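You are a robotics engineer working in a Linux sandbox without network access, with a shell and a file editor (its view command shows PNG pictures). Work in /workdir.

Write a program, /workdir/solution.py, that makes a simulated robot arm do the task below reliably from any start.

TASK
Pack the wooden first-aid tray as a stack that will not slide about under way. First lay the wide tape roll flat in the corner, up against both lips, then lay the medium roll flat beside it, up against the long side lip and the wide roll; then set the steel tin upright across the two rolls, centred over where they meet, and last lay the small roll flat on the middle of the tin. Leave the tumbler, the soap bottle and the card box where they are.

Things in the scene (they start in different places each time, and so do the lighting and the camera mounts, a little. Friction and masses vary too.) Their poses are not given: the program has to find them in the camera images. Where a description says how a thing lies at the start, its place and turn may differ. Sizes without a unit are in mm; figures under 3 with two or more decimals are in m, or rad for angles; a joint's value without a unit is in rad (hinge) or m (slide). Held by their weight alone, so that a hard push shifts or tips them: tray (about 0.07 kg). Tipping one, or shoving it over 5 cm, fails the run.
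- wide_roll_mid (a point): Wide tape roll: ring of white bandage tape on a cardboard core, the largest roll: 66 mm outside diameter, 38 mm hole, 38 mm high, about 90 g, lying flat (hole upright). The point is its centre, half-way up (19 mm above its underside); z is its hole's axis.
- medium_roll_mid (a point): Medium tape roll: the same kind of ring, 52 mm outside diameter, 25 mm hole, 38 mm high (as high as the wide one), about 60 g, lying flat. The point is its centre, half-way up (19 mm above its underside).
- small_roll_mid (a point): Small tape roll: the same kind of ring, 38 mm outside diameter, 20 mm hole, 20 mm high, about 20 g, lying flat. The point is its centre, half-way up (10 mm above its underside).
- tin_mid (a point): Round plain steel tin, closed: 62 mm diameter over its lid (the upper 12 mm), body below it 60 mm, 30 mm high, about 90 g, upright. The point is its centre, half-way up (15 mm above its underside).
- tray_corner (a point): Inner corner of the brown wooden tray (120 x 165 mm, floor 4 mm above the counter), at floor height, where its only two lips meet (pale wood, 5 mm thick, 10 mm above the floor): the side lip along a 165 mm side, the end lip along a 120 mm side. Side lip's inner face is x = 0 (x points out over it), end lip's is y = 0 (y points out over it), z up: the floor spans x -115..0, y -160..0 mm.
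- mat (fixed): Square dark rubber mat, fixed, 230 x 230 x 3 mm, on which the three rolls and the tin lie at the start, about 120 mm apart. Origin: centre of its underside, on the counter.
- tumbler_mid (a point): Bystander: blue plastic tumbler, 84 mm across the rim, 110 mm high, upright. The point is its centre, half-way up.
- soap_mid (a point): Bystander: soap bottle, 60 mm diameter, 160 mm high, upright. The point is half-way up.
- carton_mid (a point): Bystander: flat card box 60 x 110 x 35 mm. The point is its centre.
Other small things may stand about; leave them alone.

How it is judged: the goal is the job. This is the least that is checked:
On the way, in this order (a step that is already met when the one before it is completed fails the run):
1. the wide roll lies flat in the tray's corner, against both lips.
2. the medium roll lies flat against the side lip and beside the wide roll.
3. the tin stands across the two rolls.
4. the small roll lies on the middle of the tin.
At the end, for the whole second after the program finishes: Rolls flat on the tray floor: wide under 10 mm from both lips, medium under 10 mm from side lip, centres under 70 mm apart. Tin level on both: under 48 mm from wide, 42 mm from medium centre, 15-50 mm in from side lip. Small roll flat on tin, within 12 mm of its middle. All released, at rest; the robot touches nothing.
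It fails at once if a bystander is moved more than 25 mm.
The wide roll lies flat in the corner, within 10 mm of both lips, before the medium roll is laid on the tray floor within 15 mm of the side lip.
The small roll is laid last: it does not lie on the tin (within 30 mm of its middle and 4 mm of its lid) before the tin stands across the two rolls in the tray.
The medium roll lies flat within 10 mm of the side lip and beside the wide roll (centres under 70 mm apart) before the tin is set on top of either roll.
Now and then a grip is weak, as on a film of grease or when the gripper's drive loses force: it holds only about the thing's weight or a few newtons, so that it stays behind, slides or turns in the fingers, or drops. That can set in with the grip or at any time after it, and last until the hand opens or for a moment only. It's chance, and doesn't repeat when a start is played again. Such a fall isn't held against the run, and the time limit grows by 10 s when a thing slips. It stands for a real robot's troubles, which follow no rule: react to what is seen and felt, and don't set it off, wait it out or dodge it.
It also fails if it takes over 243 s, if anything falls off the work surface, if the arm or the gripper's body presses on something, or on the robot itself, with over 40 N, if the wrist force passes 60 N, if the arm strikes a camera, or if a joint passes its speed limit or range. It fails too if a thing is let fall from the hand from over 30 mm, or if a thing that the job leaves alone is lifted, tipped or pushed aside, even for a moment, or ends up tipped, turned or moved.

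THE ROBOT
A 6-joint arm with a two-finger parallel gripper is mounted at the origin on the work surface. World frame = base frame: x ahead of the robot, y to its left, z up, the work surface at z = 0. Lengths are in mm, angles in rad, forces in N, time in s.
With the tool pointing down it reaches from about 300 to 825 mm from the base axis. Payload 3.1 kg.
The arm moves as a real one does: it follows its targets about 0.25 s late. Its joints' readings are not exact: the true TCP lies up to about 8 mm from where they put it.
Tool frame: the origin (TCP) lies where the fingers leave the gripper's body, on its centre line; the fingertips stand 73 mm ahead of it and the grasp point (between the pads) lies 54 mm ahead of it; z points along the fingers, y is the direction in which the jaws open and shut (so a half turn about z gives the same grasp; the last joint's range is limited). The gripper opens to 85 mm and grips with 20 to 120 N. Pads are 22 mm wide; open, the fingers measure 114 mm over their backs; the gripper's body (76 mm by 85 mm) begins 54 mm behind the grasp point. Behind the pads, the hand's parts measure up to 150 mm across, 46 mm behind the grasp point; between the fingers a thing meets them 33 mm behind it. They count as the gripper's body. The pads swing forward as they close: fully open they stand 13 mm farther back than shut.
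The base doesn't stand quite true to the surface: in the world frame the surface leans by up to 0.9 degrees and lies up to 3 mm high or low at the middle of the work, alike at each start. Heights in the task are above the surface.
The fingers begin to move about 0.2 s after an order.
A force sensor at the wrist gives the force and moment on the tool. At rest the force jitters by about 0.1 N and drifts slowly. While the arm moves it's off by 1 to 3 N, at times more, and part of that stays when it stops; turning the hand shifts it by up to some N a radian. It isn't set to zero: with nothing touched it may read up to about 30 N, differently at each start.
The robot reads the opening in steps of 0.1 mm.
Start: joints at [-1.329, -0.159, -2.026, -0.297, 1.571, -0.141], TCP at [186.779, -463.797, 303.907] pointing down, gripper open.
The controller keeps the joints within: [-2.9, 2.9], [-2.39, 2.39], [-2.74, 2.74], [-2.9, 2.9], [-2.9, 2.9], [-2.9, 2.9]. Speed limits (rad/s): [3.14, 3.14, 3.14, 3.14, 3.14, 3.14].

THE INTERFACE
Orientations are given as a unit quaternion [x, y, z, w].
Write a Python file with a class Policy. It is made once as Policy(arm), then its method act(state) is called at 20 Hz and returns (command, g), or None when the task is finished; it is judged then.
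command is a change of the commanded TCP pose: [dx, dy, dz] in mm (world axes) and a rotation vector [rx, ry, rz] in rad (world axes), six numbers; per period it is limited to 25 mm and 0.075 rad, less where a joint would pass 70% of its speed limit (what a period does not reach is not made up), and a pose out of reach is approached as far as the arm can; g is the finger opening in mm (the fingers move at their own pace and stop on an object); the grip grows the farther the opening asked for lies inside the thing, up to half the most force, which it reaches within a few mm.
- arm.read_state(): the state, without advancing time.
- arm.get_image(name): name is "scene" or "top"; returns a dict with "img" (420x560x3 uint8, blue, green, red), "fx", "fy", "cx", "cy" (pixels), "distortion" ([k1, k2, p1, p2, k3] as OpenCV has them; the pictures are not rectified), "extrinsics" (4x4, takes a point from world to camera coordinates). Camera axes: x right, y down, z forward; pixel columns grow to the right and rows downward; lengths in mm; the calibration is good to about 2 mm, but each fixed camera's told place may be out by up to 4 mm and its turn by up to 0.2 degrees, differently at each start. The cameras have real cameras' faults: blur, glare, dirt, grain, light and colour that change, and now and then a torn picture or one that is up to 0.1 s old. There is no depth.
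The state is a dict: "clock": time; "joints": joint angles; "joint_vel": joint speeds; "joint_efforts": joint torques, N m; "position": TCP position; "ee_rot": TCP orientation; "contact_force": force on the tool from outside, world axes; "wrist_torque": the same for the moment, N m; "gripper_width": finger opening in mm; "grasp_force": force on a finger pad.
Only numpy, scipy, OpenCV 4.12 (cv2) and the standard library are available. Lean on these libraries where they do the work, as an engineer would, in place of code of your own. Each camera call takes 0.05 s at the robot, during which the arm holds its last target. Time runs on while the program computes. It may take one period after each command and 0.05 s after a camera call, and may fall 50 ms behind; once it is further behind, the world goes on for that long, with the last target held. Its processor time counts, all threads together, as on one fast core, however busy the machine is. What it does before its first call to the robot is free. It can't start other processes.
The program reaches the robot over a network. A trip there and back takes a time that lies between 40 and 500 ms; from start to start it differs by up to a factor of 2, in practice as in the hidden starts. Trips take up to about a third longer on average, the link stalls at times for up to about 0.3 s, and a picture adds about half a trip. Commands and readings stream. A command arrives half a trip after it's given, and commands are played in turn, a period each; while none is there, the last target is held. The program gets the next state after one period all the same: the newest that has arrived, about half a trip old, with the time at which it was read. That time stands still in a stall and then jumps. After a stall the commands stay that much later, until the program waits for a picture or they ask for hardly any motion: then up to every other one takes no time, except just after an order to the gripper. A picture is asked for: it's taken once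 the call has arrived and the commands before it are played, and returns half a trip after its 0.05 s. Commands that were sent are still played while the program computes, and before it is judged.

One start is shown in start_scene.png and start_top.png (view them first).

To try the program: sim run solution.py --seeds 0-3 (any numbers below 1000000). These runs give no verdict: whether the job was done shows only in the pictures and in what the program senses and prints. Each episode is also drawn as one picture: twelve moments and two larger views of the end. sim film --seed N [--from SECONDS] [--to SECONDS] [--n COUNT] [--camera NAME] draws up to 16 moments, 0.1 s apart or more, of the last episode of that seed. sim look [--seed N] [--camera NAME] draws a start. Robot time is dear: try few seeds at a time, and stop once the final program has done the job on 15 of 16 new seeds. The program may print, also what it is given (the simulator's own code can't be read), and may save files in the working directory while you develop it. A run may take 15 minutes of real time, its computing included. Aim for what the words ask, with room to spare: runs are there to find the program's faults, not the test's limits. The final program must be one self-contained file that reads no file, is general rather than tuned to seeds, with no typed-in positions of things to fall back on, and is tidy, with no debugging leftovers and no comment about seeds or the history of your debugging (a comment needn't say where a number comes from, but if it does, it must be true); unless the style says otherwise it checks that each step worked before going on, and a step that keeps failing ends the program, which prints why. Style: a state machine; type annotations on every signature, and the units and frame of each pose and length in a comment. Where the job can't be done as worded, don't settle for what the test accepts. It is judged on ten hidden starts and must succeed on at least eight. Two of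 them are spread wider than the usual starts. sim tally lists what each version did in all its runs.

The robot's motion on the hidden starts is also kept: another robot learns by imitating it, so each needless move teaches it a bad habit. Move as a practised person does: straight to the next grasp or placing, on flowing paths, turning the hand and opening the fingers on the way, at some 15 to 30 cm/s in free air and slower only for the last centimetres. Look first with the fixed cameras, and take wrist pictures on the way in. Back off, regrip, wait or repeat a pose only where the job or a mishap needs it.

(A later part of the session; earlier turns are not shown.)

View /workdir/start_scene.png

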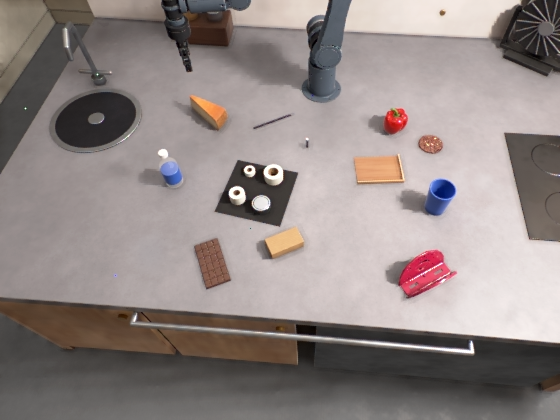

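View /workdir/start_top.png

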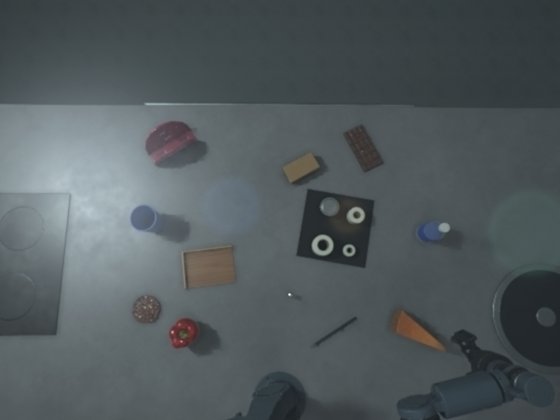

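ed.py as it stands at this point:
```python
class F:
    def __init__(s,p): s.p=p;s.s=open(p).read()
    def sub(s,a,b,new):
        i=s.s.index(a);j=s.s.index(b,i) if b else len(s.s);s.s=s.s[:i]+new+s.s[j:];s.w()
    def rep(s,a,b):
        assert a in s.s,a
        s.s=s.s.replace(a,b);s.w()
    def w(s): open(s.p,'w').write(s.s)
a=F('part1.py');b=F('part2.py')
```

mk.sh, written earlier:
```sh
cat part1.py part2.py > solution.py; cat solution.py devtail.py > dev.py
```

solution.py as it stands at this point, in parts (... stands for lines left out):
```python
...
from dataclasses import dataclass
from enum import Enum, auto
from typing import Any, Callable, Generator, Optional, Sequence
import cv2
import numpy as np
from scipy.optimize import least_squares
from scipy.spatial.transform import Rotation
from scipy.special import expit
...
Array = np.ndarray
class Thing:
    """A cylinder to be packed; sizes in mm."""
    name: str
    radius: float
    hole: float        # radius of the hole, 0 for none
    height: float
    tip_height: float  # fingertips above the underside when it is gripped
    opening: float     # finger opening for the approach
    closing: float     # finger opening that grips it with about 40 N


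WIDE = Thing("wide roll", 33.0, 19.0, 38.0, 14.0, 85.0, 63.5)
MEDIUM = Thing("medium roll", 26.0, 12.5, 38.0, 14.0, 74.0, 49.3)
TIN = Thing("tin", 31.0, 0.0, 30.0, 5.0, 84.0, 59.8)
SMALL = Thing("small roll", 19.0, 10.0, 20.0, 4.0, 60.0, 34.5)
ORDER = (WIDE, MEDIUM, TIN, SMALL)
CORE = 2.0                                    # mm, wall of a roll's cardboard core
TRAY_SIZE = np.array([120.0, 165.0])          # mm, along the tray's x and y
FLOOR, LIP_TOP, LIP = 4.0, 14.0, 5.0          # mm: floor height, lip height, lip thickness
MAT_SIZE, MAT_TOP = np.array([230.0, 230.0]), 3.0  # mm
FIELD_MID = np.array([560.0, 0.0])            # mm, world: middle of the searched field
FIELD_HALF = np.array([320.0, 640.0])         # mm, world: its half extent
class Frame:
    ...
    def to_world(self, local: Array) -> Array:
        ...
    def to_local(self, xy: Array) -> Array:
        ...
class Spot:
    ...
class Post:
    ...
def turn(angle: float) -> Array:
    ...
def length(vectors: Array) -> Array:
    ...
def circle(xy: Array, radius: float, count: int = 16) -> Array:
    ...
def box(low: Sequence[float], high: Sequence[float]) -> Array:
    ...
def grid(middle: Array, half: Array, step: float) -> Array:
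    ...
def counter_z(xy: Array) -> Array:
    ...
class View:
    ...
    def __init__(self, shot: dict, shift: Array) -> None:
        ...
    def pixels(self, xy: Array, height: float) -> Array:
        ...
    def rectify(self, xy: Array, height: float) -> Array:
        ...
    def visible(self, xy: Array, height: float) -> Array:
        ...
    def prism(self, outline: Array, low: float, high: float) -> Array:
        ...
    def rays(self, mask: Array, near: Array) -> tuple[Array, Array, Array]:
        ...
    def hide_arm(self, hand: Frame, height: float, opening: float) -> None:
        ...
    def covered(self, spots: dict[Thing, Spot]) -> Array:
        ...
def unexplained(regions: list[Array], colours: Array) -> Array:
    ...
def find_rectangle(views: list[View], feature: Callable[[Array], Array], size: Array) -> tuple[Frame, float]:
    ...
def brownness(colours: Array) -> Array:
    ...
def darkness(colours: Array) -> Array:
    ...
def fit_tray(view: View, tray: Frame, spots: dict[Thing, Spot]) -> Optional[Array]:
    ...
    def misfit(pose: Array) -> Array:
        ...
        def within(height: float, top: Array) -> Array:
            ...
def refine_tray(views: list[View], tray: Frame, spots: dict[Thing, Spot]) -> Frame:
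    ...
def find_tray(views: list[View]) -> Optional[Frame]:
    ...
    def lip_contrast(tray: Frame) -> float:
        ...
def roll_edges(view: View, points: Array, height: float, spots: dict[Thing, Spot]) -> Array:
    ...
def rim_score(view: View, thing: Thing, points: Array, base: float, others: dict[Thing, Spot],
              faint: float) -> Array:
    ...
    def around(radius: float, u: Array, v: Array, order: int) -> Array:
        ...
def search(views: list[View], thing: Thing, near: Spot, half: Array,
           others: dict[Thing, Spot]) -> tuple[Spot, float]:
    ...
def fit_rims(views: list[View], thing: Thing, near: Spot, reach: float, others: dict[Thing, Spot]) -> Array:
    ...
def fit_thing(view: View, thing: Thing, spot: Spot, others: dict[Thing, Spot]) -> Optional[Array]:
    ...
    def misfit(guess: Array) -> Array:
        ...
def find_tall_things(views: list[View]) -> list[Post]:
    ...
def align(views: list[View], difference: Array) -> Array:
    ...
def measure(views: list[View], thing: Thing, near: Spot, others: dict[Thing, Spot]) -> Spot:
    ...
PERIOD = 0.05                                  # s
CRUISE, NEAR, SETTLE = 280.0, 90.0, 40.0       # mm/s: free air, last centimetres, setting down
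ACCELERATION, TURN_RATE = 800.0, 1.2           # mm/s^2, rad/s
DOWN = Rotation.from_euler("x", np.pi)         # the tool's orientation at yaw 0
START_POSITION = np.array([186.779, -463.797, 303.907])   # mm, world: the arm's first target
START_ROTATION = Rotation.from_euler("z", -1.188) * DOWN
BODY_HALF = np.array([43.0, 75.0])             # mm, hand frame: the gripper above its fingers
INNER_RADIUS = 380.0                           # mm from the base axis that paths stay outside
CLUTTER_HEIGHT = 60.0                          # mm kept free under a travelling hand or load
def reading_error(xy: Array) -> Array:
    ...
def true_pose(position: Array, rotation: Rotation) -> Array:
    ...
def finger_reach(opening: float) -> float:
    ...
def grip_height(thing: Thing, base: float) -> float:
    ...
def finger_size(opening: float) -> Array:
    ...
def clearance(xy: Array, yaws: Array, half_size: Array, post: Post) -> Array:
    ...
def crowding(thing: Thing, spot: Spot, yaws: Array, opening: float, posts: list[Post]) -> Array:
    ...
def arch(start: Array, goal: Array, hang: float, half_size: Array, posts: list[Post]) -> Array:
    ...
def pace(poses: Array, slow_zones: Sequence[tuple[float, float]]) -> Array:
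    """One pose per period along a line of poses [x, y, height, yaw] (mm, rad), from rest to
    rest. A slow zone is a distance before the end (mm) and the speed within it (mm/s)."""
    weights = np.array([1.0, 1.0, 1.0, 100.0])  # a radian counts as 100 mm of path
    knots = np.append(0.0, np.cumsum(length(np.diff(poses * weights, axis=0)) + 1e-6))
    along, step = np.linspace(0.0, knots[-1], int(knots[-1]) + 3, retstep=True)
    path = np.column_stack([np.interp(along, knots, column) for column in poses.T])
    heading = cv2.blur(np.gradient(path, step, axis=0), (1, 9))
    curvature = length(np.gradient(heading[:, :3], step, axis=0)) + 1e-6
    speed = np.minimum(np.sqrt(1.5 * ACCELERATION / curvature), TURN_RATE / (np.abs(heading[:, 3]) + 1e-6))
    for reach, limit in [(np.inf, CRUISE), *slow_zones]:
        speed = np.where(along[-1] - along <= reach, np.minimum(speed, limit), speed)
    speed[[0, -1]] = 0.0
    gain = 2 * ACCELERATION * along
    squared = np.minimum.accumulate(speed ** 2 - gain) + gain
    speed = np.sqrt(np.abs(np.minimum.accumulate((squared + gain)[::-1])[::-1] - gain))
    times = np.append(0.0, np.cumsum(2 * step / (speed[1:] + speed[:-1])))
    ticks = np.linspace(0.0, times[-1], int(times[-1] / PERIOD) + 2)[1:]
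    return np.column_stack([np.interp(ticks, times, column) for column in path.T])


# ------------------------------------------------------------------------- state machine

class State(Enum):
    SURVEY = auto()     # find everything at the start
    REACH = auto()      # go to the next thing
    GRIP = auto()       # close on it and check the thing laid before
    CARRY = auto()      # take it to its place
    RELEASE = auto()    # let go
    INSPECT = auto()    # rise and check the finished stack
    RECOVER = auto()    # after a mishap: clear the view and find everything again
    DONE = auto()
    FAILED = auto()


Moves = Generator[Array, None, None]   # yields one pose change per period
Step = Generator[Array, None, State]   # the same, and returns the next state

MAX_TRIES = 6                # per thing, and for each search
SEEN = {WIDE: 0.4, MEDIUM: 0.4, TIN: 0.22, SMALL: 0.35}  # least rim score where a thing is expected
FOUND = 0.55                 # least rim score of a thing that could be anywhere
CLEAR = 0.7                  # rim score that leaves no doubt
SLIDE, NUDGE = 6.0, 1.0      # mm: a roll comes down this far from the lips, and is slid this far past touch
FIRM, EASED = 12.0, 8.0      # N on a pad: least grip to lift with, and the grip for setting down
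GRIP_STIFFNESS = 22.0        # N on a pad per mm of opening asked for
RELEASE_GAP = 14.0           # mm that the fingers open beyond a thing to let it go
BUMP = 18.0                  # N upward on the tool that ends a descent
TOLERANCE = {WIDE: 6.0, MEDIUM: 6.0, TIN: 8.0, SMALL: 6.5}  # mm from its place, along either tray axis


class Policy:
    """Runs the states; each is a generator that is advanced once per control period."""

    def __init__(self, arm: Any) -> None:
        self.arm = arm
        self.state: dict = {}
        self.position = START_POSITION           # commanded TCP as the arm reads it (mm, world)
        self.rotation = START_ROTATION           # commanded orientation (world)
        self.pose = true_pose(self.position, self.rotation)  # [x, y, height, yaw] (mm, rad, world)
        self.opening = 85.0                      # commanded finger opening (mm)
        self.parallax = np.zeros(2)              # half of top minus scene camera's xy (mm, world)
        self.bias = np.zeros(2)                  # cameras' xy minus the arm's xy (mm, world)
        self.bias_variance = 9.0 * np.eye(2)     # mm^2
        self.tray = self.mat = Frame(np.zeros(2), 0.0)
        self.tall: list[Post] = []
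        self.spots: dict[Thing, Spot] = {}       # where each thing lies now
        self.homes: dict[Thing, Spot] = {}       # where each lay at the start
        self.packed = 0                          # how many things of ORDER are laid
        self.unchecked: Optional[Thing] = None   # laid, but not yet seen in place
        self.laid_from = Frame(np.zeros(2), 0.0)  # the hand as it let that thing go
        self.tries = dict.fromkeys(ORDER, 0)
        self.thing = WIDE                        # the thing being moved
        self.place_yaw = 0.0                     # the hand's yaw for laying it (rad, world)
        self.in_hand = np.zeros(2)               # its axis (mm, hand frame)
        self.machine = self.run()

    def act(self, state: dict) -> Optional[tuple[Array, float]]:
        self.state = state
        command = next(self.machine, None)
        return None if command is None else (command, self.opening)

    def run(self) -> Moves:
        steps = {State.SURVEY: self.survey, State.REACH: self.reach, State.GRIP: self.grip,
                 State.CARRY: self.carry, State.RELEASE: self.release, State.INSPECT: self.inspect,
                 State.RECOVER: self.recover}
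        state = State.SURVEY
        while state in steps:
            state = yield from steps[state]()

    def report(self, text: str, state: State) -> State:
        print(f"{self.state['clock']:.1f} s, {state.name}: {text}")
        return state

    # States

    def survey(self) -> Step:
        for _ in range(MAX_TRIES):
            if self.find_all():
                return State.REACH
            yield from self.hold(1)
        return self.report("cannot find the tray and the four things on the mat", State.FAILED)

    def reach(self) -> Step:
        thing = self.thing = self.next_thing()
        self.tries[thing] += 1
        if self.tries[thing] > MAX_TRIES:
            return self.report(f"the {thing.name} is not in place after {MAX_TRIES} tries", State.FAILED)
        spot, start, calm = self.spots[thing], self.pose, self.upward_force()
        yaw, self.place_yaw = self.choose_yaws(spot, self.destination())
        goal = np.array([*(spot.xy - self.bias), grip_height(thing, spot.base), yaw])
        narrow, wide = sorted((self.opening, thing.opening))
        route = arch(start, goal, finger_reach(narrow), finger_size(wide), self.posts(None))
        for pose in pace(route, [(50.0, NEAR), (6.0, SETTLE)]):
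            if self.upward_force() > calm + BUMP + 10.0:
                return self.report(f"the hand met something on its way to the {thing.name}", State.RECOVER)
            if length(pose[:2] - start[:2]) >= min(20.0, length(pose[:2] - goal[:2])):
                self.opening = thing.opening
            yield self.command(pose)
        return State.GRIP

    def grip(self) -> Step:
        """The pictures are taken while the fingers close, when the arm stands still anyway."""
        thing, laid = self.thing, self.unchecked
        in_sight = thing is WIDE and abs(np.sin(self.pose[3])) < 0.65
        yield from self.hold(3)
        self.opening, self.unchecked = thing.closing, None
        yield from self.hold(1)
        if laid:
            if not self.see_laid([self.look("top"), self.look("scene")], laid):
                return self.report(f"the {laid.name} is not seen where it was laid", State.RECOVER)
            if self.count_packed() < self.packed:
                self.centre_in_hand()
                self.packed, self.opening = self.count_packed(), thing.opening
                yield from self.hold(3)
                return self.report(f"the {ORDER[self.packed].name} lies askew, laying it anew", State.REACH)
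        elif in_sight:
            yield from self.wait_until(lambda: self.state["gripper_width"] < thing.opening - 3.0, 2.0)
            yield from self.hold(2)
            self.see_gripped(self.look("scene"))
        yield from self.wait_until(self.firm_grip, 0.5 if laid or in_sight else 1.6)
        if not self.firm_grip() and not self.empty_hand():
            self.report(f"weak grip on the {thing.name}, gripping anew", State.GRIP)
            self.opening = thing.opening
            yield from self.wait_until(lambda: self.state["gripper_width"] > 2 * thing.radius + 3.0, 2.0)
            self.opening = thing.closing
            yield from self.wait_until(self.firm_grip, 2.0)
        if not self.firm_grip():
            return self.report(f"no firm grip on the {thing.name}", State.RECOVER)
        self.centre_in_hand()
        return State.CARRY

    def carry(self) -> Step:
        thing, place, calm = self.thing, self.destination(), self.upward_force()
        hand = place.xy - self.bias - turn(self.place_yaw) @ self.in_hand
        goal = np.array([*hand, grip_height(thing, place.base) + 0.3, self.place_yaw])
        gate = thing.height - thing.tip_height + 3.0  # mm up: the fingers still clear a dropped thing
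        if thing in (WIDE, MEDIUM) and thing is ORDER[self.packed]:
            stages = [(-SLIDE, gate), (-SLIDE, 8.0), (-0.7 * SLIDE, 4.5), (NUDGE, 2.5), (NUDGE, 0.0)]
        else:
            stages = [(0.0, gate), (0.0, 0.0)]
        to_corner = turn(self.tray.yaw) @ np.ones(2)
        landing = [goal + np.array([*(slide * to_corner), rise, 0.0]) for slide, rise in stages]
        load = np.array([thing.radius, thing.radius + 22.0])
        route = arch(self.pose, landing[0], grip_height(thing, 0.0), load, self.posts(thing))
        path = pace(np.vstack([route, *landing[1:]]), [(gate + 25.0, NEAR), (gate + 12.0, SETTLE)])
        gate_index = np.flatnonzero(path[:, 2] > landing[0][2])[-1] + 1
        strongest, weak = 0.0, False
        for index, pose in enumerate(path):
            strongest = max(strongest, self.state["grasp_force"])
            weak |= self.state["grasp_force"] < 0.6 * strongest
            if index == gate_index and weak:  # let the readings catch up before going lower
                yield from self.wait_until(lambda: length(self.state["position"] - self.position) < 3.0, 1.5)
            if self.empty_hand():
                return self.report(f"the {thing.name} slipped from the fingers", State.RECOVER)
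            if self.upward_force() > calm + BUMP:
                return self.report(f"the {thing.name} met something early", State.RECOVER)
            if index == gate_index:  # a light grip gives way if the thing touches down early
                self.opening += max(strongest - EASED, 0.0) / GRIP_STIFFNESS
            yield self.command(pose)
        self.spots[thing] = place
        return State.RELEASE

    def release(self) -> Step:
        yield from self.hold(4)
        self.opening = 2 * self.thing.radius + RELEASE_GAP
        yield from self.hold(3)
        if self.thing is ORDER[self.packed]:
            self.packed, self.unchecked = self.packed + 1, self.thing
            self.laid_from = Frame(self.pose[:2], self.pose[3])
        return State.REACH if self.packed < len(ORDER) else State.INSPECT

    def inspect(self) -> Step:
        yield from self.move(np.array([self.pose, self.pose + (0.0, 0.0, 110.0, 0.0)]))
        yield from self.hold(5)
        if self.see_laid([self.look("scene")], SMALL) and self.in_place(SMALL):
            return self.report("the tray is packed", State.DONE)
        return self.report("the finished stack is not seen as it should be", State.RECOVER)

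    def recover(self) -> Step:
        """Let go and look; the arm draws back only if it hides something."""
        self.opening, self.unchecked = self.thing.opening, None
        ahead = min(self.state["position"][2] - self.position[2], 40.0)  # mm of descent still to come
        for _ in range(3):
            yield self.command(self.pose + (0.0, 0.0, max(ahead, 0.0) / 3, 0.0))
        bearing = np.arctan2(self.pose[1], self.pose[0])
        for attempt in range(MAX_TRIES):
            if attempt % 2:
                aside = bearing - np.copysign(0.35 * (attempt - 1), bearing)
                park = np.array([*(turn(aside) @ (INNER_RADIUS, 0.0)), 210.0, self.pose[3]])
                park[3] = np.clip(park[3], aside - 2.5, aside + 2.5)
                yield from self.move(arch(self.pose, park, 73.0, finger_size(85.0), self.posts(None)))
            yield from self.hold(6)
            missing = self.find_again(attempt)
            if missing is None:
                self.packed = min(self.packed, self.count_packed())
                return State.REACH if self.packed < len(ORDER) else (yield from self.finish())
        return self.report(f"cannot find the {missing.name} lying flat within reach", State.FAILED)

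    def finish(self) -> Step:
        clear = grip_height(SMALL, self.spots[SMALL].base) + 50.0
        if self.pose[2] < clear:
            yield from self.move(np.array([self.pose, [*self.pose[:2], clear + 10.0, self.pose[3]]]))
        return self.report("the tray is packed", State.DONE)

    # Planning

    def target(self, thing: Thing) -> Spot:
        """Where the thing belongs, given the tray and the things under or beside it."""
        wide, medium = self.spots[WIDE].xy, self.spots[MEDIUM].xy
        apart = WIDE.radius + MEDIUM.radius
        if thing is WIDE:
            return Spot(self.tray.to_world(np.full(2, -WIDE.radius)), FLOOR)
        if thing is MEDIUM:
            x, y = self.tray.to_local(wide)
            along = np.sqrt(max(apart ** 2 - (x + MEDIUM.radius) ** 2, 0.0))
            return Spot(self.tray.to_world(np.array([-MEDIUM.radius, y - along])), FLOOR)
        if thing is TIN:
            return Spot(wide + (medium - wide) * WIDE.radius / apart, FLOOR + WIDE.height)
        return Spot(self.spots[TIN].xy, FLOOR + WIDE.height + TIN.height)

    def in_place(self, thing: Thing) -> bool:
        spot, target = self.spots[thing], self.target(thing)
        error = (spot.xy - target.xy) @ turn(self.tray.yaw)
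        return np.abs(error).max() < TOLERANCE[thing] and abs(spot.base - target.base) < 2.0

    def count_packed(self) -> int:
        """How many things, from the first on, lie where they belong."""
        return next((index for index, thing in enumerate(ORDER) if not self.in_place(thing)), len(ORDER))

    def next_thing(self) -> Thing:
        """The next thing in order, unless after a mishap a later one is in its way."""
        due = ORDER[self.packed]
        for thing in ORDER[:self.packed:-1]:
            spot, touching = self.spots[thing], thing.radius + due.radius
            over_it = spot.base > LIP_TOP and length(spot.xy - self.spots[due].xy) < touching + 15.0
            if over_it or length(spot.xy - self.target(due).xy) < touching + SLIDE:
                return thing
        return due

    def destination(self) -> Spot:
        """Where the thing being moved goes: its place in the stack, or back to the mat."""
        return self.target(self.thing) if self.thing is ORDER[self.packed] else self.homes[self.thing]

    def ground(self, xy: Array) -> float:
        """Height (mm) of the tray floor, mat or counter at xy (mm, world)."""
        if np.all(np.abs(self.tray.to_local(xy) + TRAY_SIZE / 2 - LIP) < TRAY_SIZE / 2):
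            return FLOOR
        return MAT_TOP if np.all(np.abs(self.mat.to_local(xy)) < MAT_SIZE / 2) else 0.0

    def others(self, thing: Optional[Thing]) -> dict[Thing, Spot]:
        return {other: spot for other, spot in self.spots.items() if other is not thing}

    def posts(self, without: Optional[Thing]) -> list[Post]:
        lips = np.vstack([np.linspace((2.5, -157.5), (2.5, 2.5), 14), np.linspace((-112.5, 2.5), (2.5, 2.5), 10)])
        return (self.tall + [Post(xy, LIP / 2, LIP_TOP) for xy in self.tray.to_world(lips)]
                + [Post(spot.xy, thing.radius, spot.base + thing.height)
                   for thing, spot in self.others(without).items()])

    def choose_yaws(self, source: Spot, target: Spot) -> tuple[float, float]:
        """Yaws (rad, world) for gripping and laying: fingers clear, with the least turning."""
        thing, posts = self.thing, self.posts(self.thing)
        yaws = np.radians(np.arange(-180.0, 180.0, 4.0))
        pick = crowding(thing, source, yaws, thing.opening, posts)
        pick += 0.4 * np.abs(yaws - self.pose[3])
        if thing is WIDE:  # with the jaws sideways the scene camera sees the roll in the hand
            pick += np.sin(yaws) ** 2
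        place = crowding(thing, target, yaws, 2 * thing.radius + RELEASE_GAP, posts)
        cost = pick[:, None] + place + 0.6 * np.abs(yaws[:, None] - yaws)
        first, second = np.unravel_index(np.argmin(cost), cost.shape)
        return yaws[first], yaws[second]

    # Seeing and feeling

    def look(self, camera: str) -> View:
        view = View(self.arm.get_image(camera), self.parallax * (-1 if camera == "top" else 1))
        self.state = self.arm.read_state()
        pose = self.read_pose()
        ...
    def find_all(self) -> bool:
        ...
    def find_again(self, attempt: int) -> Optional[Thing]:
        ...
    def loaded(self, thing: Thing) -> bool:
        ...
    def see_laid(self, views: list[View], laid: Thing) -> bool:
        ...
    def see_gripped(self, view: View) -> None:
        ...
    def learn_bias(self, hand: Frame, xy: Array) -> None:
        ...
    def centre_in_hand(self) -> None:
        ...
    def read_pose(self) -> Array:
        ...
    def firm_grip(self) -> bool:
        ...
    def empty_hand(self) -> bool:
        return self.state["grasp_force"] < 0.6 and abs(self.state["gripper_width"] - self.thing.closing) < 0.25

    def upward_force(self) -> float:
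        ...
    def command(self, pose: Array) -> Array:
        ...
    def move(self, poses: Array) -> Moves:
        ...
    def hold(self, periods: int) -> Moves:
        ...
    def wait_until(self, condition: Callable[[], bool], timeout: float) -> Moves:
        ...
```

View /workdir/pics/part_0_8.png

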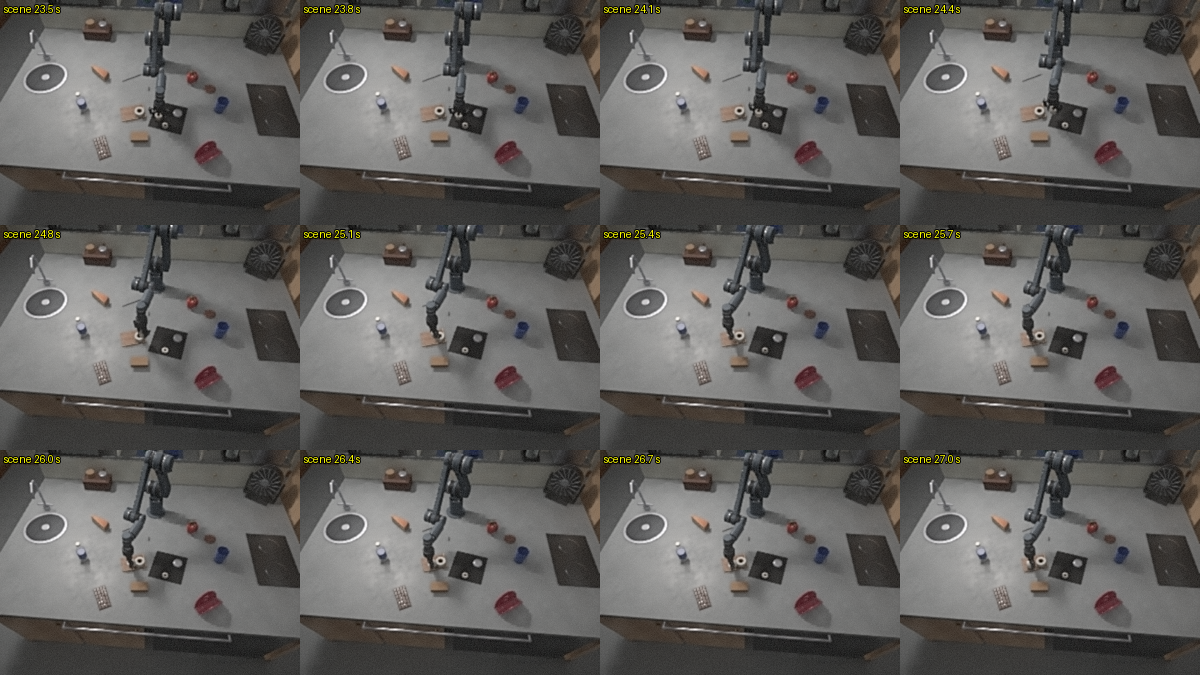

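```bash
cd /workdir; python3 - <<'E'
from ed import *
a.rep("""grips it with about 40 N
""","""just gives the drive's full grip
    easing: float      # how far to open from that grip for a light one
""")
for x,y in(("63.5)","61.5, 1.7)"),("49.3)","47.5, 1.5)"),("59.8)","58.0, 1.3)"),("34.5)","32.5, 1.6)")):a.rep(x,y)
b.rep("""    RELEASE = auto() ""","""    SET_DOWN = auto()   # the grip has weakened: put it down where there is room
    RELEASE = auto() """)
b.rep("State.RELEASE: self.release, State.INSPECT: self.inspect,\n                 ","State.SET_DOWN: self.set_down, State.RELEASE: self.release,\n                 State.INSPECT: self.inspect, ")
b.sub("FIRM, EASED","RELEASE_GAP","FIRM = 48.0                  # N on a pad; a sound grip gives about 60\n")
b.rep("TOLERANCE = {","REST_SPOTS = {WIDE: (-58.0, -60.0), MEDIUM: (-62.0, -118.0)}  # mm, tray frame: open floor\nTOLERANCE = {")
b.sub("    def carry(","    def release(",'''    def carry(self) -> Step:
        thing, place = self.thing, self.destination()
        slide_in = thing in (WIDE, MEDIUM) and thing is ORDER[self.packed]
        calm, eased = self.upward_force(), self.state["gripper_width"] + thing.easing
        route, landing = self.plan_laying(place, self.place_yaw, slide_in)
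        gate = landing[0, 2] - landing[-1, 2]
        path = pace(np.vstack([route, landing]), [(gate + 25.0, NEAR), (gate + 12.0, SETTLE)])
        for index, pose in enumerate(path):
            landed = length(self.read_pose()[:3] - landing[-1, :3]) < gate and self.opening == eased
            if self.upward_force() > calm + BUMP:
                return self.report(f"the {thing.name} met something early", State.RECOVER)
            if not (self.firm_grip() or landed):
                return self.report(f"the grip on the {thing.name} has weakened", State.SET_DOWN)
            if path[index:, 2].max() < landing[-1, 2] + thing.ease_height:
                self.opening = eased  # a light grip gives way should the thing touch down early
            yield self.command(pose)
        self.spots[thing] = place
        return State.RELEASE

    def set_down(self) -> Step:
        """The thing may have slid or turned, so it goes to the nearer of two roomy places."""
        thing, source, place = self.thing, self.spots[self.thing], self.destination()
        yield from self.halt()
        if thing in REST_SPOTS:
            place = Spot(self.tray.to_world(REST_SPOTS[thing]), FLOOR)
        blocked = any(length(post.xy - place.xy) < post.radius + thing.radius + 25.0
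                      and post.top > max(place.base, LIP_TOP) for post in self.posts(thing))
        yaw = self.place_yaw
        if blocked or length(source.xy - self.pose[:2]) + 30.0 < length(place.xy - self.pose[:2]):
            place, yaw = source, self.pick_yaw
        route, landing = self.plan_laying(place, yaw, False)
        for pose in pace(route, [(15.0, NEAR)]):
            if self.empty_hand():
                break
            yield self.command(pose)
        yield from self.wait_until(lambda: self.empty_hand() or self.arrived(), 2.0)
        calm, width = self.upward_force(), self.state["gripper_width"]
        for pose in pace(landing, [(np.inf, SETTLE / 2)]):
            if self.empty_hand():
                return self.report(f"the {thing.name} slipped from the fingers", State.RECOVER)
            if self.upward_force() > calm + BUMP:
                return self.report(f"the {thing.name} met something early", State.RECOVER)
            if self.firm_grip() and pose[2] < landing[-1, 2] + thing.ease_height + 2.0:
                self.opening = width + thing.easing
            yield self.command(pose)
        self.spots[thing] = place
        if place.base > LIP_TOP and place is not source:
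            return State.RELEASE
        yield from self.hold(4)
        return State.RECOVER

''')
a.rep("""for a light one
""","""for a light one

    @property
    def overlap(self) -> float:
        \"\"\"How far (mm) the fingertips reach down its wall.\"\"\"
        return self.height - self.tip_height
""")
b.rep("thing.ease_height + 2.0","thing.overlap - 6.0");b.rep("thing.ease_height","thing.overlap - 9.0")
b.rep("""        self.place_yaw = 0.0                     # the hand's yaw for laying it (rad, world)""","""        self.pick_yaw = self.place_yaw = 0.0     # the hand's yaws for it (rad, world)""")
b.rep("        yaw, self.place_yaw = self.choose","        self.pick_yaw, self.place_yaw = self.choose");b.rep("spot.base), yaw])","spot.base), self.pick_yaw])")
b.sub("        ahead = min(","        bearing =","""        yield from self.halt()
        yield from self.hold(3)
        yield from self.move(np.array([self.pose, [*self.pose[:2], max(self.pose[2] + 5.0, 185.0), self.pose[3]]]))
""")
b.rep("for attempt in range(MAX_TRIES)","for attempt in range(MAX_LOOKS)");b.rep("for _ in range(MAX_TRIES)","for _ in range(MAX_LOOKS)")
b.rep("MAX_TRIES = 6                # per thing, and for each search","MAX_TRIES, MAX_LOOKS = 7, 4  # grips per thing, and pairs of pictures per search")
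b.rep("                return State.REACH if self.packed < len(ORDER) else (yield from self.finish())\n",'''                return State.REACH if self.packed < len(ORDER) else self.report("the tray is packed", State.DONE)\n''')
b.sub("    def finish(","    # Planning","")
b.rep("    # Seeing and feeling",'''    def plan_laying(self, place: Spot, yaw: float, slide_in: bool) -> tuple[Array, Array]:
        """Poses [x, y, height, yaw] (mm, rad, world) for the held thing: the way to a gate over
        the place, where the fingers would still clear it had it dropped, and the landing."""
        thing, gate = self.thing, self.thing.overlap + 3.0
        hand = place.xy - self.bias - turn(yaw) @ self.in_hand
        goal = np.array([*hand, grip_height(thing, place.base) + 0.3, yaw])
        if slide_in:  # stages: mm toward the tray's corner, mm above the place
            stages = [(-SLIDE, gate), (-SLIDE, 8.0), (-0.7 * SLIDE, 4.5), (NUDGE, 2.5), (NUDGE, 0.0)]
        else:
            stages = [(0.0, gate), (0.0, 0.0)]
        to_corner = turn(self.tray.yaw) @ np.ones(2)
        landing = goal + np.array([[*(slide * to_corner), rise, 0.0] for slide, rise in stages])
        load = np.maximum(finger_size(2 * thing.radius), thing.radius)
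        return arch(self.pose, landing[0], grip_height(thing, 0.0), load, self.posts(thing)), landing

    # Seeing and feeling''')
b.rep("""self.state["grasp_force"] < 0.6 and abs(self.state["gripper_width"] - self.thing.closing) < 0.25
""","""self.state["grasp_force"] < 1.0 and self.state["gripper_width"] < self.thing.closing + 1.0

    def arrived(self) -> bool:
        return length(self.state["position"] - self.position) < 3.0 and np.abs(self.state["joint_vel"]).max() < 0.05
""")
b.rep("    def hold(",'''    def halt(self) -> Moves:
        """Take back whatever descent the arm has been told but has not made yet."""
        ahead = min(self.state["position"][2] - self.position[2], 40.0)
        for _ in range(2 if ahead > 3.0 else 0):
            yield self.command(self.pose + (0.0, 0.0, ahead / 2, 0.0))

    def hold(''')
b.rep("""            self.report(f"weak grip on the {thing.name}, gripping anew", State.GRIP)""","""            self.report(f"weak grip on the {thing.name} ({self.state['grasp_force']:.0f} N)", State.GRIP)""")
b.rep("TIN: 0.22, SMALL: 0.35","TIN: 0.22, SMALL: 0.33")
E
sh mk.sh; sim run dev.py --seeds 7-14 | egrep -v "drawn|printed|roll 0.[6-9]|tin 0.[3-9]"
```

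```text
seed 7: ran (33.5 s, 0.53 s of it while the program computed)
  peaks (forces smoothed over 0.04 s; joint_speed as a share of its limit): {'wrist_N': 8.55, 'joint_speed': 0.51}
    ID 34775
      inhand [2.1 0.7]
      tray moved [1.7 1.6] 0.2
      off [-0.7 -1.1] -2.0 bias [-0.1 -0.1]
      tray moved [1.3 1.5] 0.8
      off [-1.3 -0.7] -1.5 bias [ 0.2 -0.3]
      off [ 0.3 -0. ] 0.0 bias [ 0.2 -0.3]
      off [1.5 1.5] 0.0 bias [ 0.2 -0.3]
    32.0 s, DONE: the tray is packed
seed 8: ran (43.83 s, 0.59 s of it while the program computed)
  peaks (forces smoothed over 0.04 s; joint_speed as a share of its limit): {'wrist_N': 16.62, 'joint_speed': 0.35}
    ID 70195
      inhand [ 3.7 -2.3]
      tray moved [ 3.5 10.8] 1.3
      off [-6.3 -8. ] -0.7 bias [-0.8 -3.9]
    14.0 s, REACH: the wide roll lies askew, laying it anew
      inhand [0.9 0.4]
      tray moved [0.5 1.5] 0.2
      off [ 0.  -1.3] -0.6 bias [-0.8 -4.1]
      tray moved [1.9 3.2] 1.4
      off [-0.1  1. ] 0.8 bias [ 2.6 -4.3]
      off [1.3 1.2] 0.0 bias [ 2.6 -4.3]
      off [1.5 1.2] 0.0 bias [ 2.6 -4.3]
    42.3 s, DONE: the tray is packed
seed 9: ran (37.08 s, 0.57 s of it while the program computed)
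  peaks (forces smoothed over 0.04 s; joint_speed as a share of its limit): {'wrist_N': 8.8, 'joint_speed': 0.22}
    ID 47353
      inhand [1.3 2. ]
      tray moved [1.1 2.2] 0.2
      off [-0.  -0.8] 0.5 bias [1.3 3.4]
      tray moved [1.7 0. ] 0.2
      off [-0. -0.] 0.3 bias [2.3 3.2]
      off [-0.3  0.2] 0.0 bias [2.3 3.2]
    30.4 s, SET_DOWN: the grip on the small roll has weakened
      off [0.1 0.6] 0.0 bias [2.3 3.2]
    35.5 s, DONE: the tray is packed
seed 10: ran (63.58 s, 0.96 s of it while the program computed)
  peaks (forces smoothed over 0.04 s; joint_speed as a share of its limit): {'wrist_N': 11.33, 'joint_speed': 0.32}
    ID 01681
      inhand [1.9 2.1]
      tray moved [0.6 4.7] 0.6
      off [-7.1 -6.1] 0.3 bias [0.3 1.5]
    16.2 s, REACH: the wide roll lies askew, laying it anew
      inhand [ 2.3 -0.6]
      tray moved [1.1 0.9] -0.3
      off [-0.4 -1.1] 0.5 bias [0.5 1.3]
    27.3 s, GRIP: weak grip on the medium roll (4 N)
    29.4 s, SET_DOWN: the grip on the medium roll has weakened
    30.6 s, RECOVER: the medium roll slipped from the fingers
       again wide roll [-0.2  0.1] 4.0
       local tin 0.0
       global Spot(xy=array([594.94137133, 114.64544621]), base=41.0) 0.51
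       again wide roll [-0.   0.1] 4.0
       again tin [0. 0.] 3.0
       again small roll [-0.  0.] 3.0
       again medium roll [-3.1 -3. ] 3.0
      tray moved [0.6 0. ] 0.3
      off [-0.7 -1.9] 0.1 bias [-0.2  1.2]
      off [ 0.6 -1.1] 0.0 bias [-0.2  1.2]
      off [ 1.  -2.9] 0.0 bias [-0.2  1.2]
    62.0 s, DONE: the tray is packed
seed 11: ran (41.7 s, 0.6 s of it while the program computed)
  peaks (forces smoothed over 0.04 s; joint_speed as a share of its limit): {'wrist_N': 9.29, 'joint_speed': 0.28}
    ID 16550
      inhand [ 2.6 -2.5]
      tray moved [3.7 8.8] 1.0
      off [-8.3 -9.8] 0.0 bias [-0.8 -3.6]
    13.0 s, REACH: the wide roll lies askew, laying it anew
      inhand [1.5 0.4]
      tray moved [2.9 3.8] -0.5
      off [-1.1 -3.3] 0.0 bias [-1.3 -3.4]
      tray moved [1.8 4.6] 1.8
      off [-3.7 -2.6] 0.0 bias [-1.3 -3.4]
      off [-0.2 -0.2] 0.0 bias [-1.3 -3.4]
      off [ 0.1 -1.6] 0.0 bias [-1.3 -3.4]
    40.2 s, DONE: the tray is packed
seed 12: ran (37.88 s, 0.53 s of it while the program computed)
  peaks (forces smoothed over 0.04 s; joint_speed as a share of its limit): {'wrist_N': 14.0, 'joint_speed': 0.18}
    ID 63604
      inhand [ 1.3 -0.5]
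      tray moved [1.5 3.8] 0.2
      off [ 0.2 -1. ] -0.5 bias [0.3 1.2]
      tray moved [3.  4.6] 1.5
      off [ 0.3 -1.3] -0.7 bias [4.7 0.2]
      off [0.6 0.6] 0.0 bias [4.7 0.2]
      off [ 1.2 -0.2] 0.0 bias [4.7 0.2]
    36.3 s, DONE: the tray is packed
seed 13: ran (50.78 s, 0.9 s of it while the program computed)
  peaks (forces smoothed over 0.04 s; joint_speed as a share of its limit): {'wrist_N': 8.44, 'joint_speed': 0.39}
    ID 20499
      inhand [ 3.2 -0.5]
      tray moved [2.9 6.8] 0.1
      off [-0.3 -2.1] -2.2 bias [1.4 1.7]
    15.7 s, SET_DOWN: the grip on the medium roll has weakened
       again wide roll [0. 0.] 4.0
       again tin [-0.1  0.1] 3.0
       again small roll [0.1 0. ] 3.0
       local medium roll 0.4
       global Spot(xy=array([555.8212112 , 340.76836901]), base=42.0) 0.41
       again wide roll [0.  0.1] 4.0
       again tin [0.1 0.1] 3.0
       again small roll [ 0.1 -0. ] 3.0
       again medium roll [ 1.2 -0.9] 3.0
      tray moved [1.6 3.3] 1.0
      off [-0.3 -1.9] -2.3 bias [3.  0.5]
      off [0.6 0.7] 0.0 bias [3.  0.5]
      off [1.6 1. ] 0.0 bias [3.  0.5]
    49.3 s, DONE: the tray is packed
seed 14: ran (46.84 s, 0.58 s of it while the program computed)
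  peaks (forces smoothed over 0.04 s; joint_speed as a share of its limit): {'wrist_N': 10.91, 'joint_speed': 0.24}
    ID 13100
      inhand [-3.1  2.6]
      tray moved [6.5 7.7] -0.0
      off [-6.6 -8.7] 0.4 bias [1.  3.3]
    14.6 s, REACH: the wide roll lies askew, laying it anew
      inhand [2.6 0.4]
      tray moved [1.4 0.8] -0.5
      off [-0.5 -0.2] 0.6 bias [0.9 3.3]
      tray moved [1.8 0.5] 0.0
      off [-0.3 -0.9] -0.0 bias [1.3 3.2]
      off [0.4 1.5] 0.0 bias [1.3 3.2]
      off [1.6 0.3] 0.0 bias [1.3 3.2]
    45.3 s, DONE: the tray is packed
8 run
```

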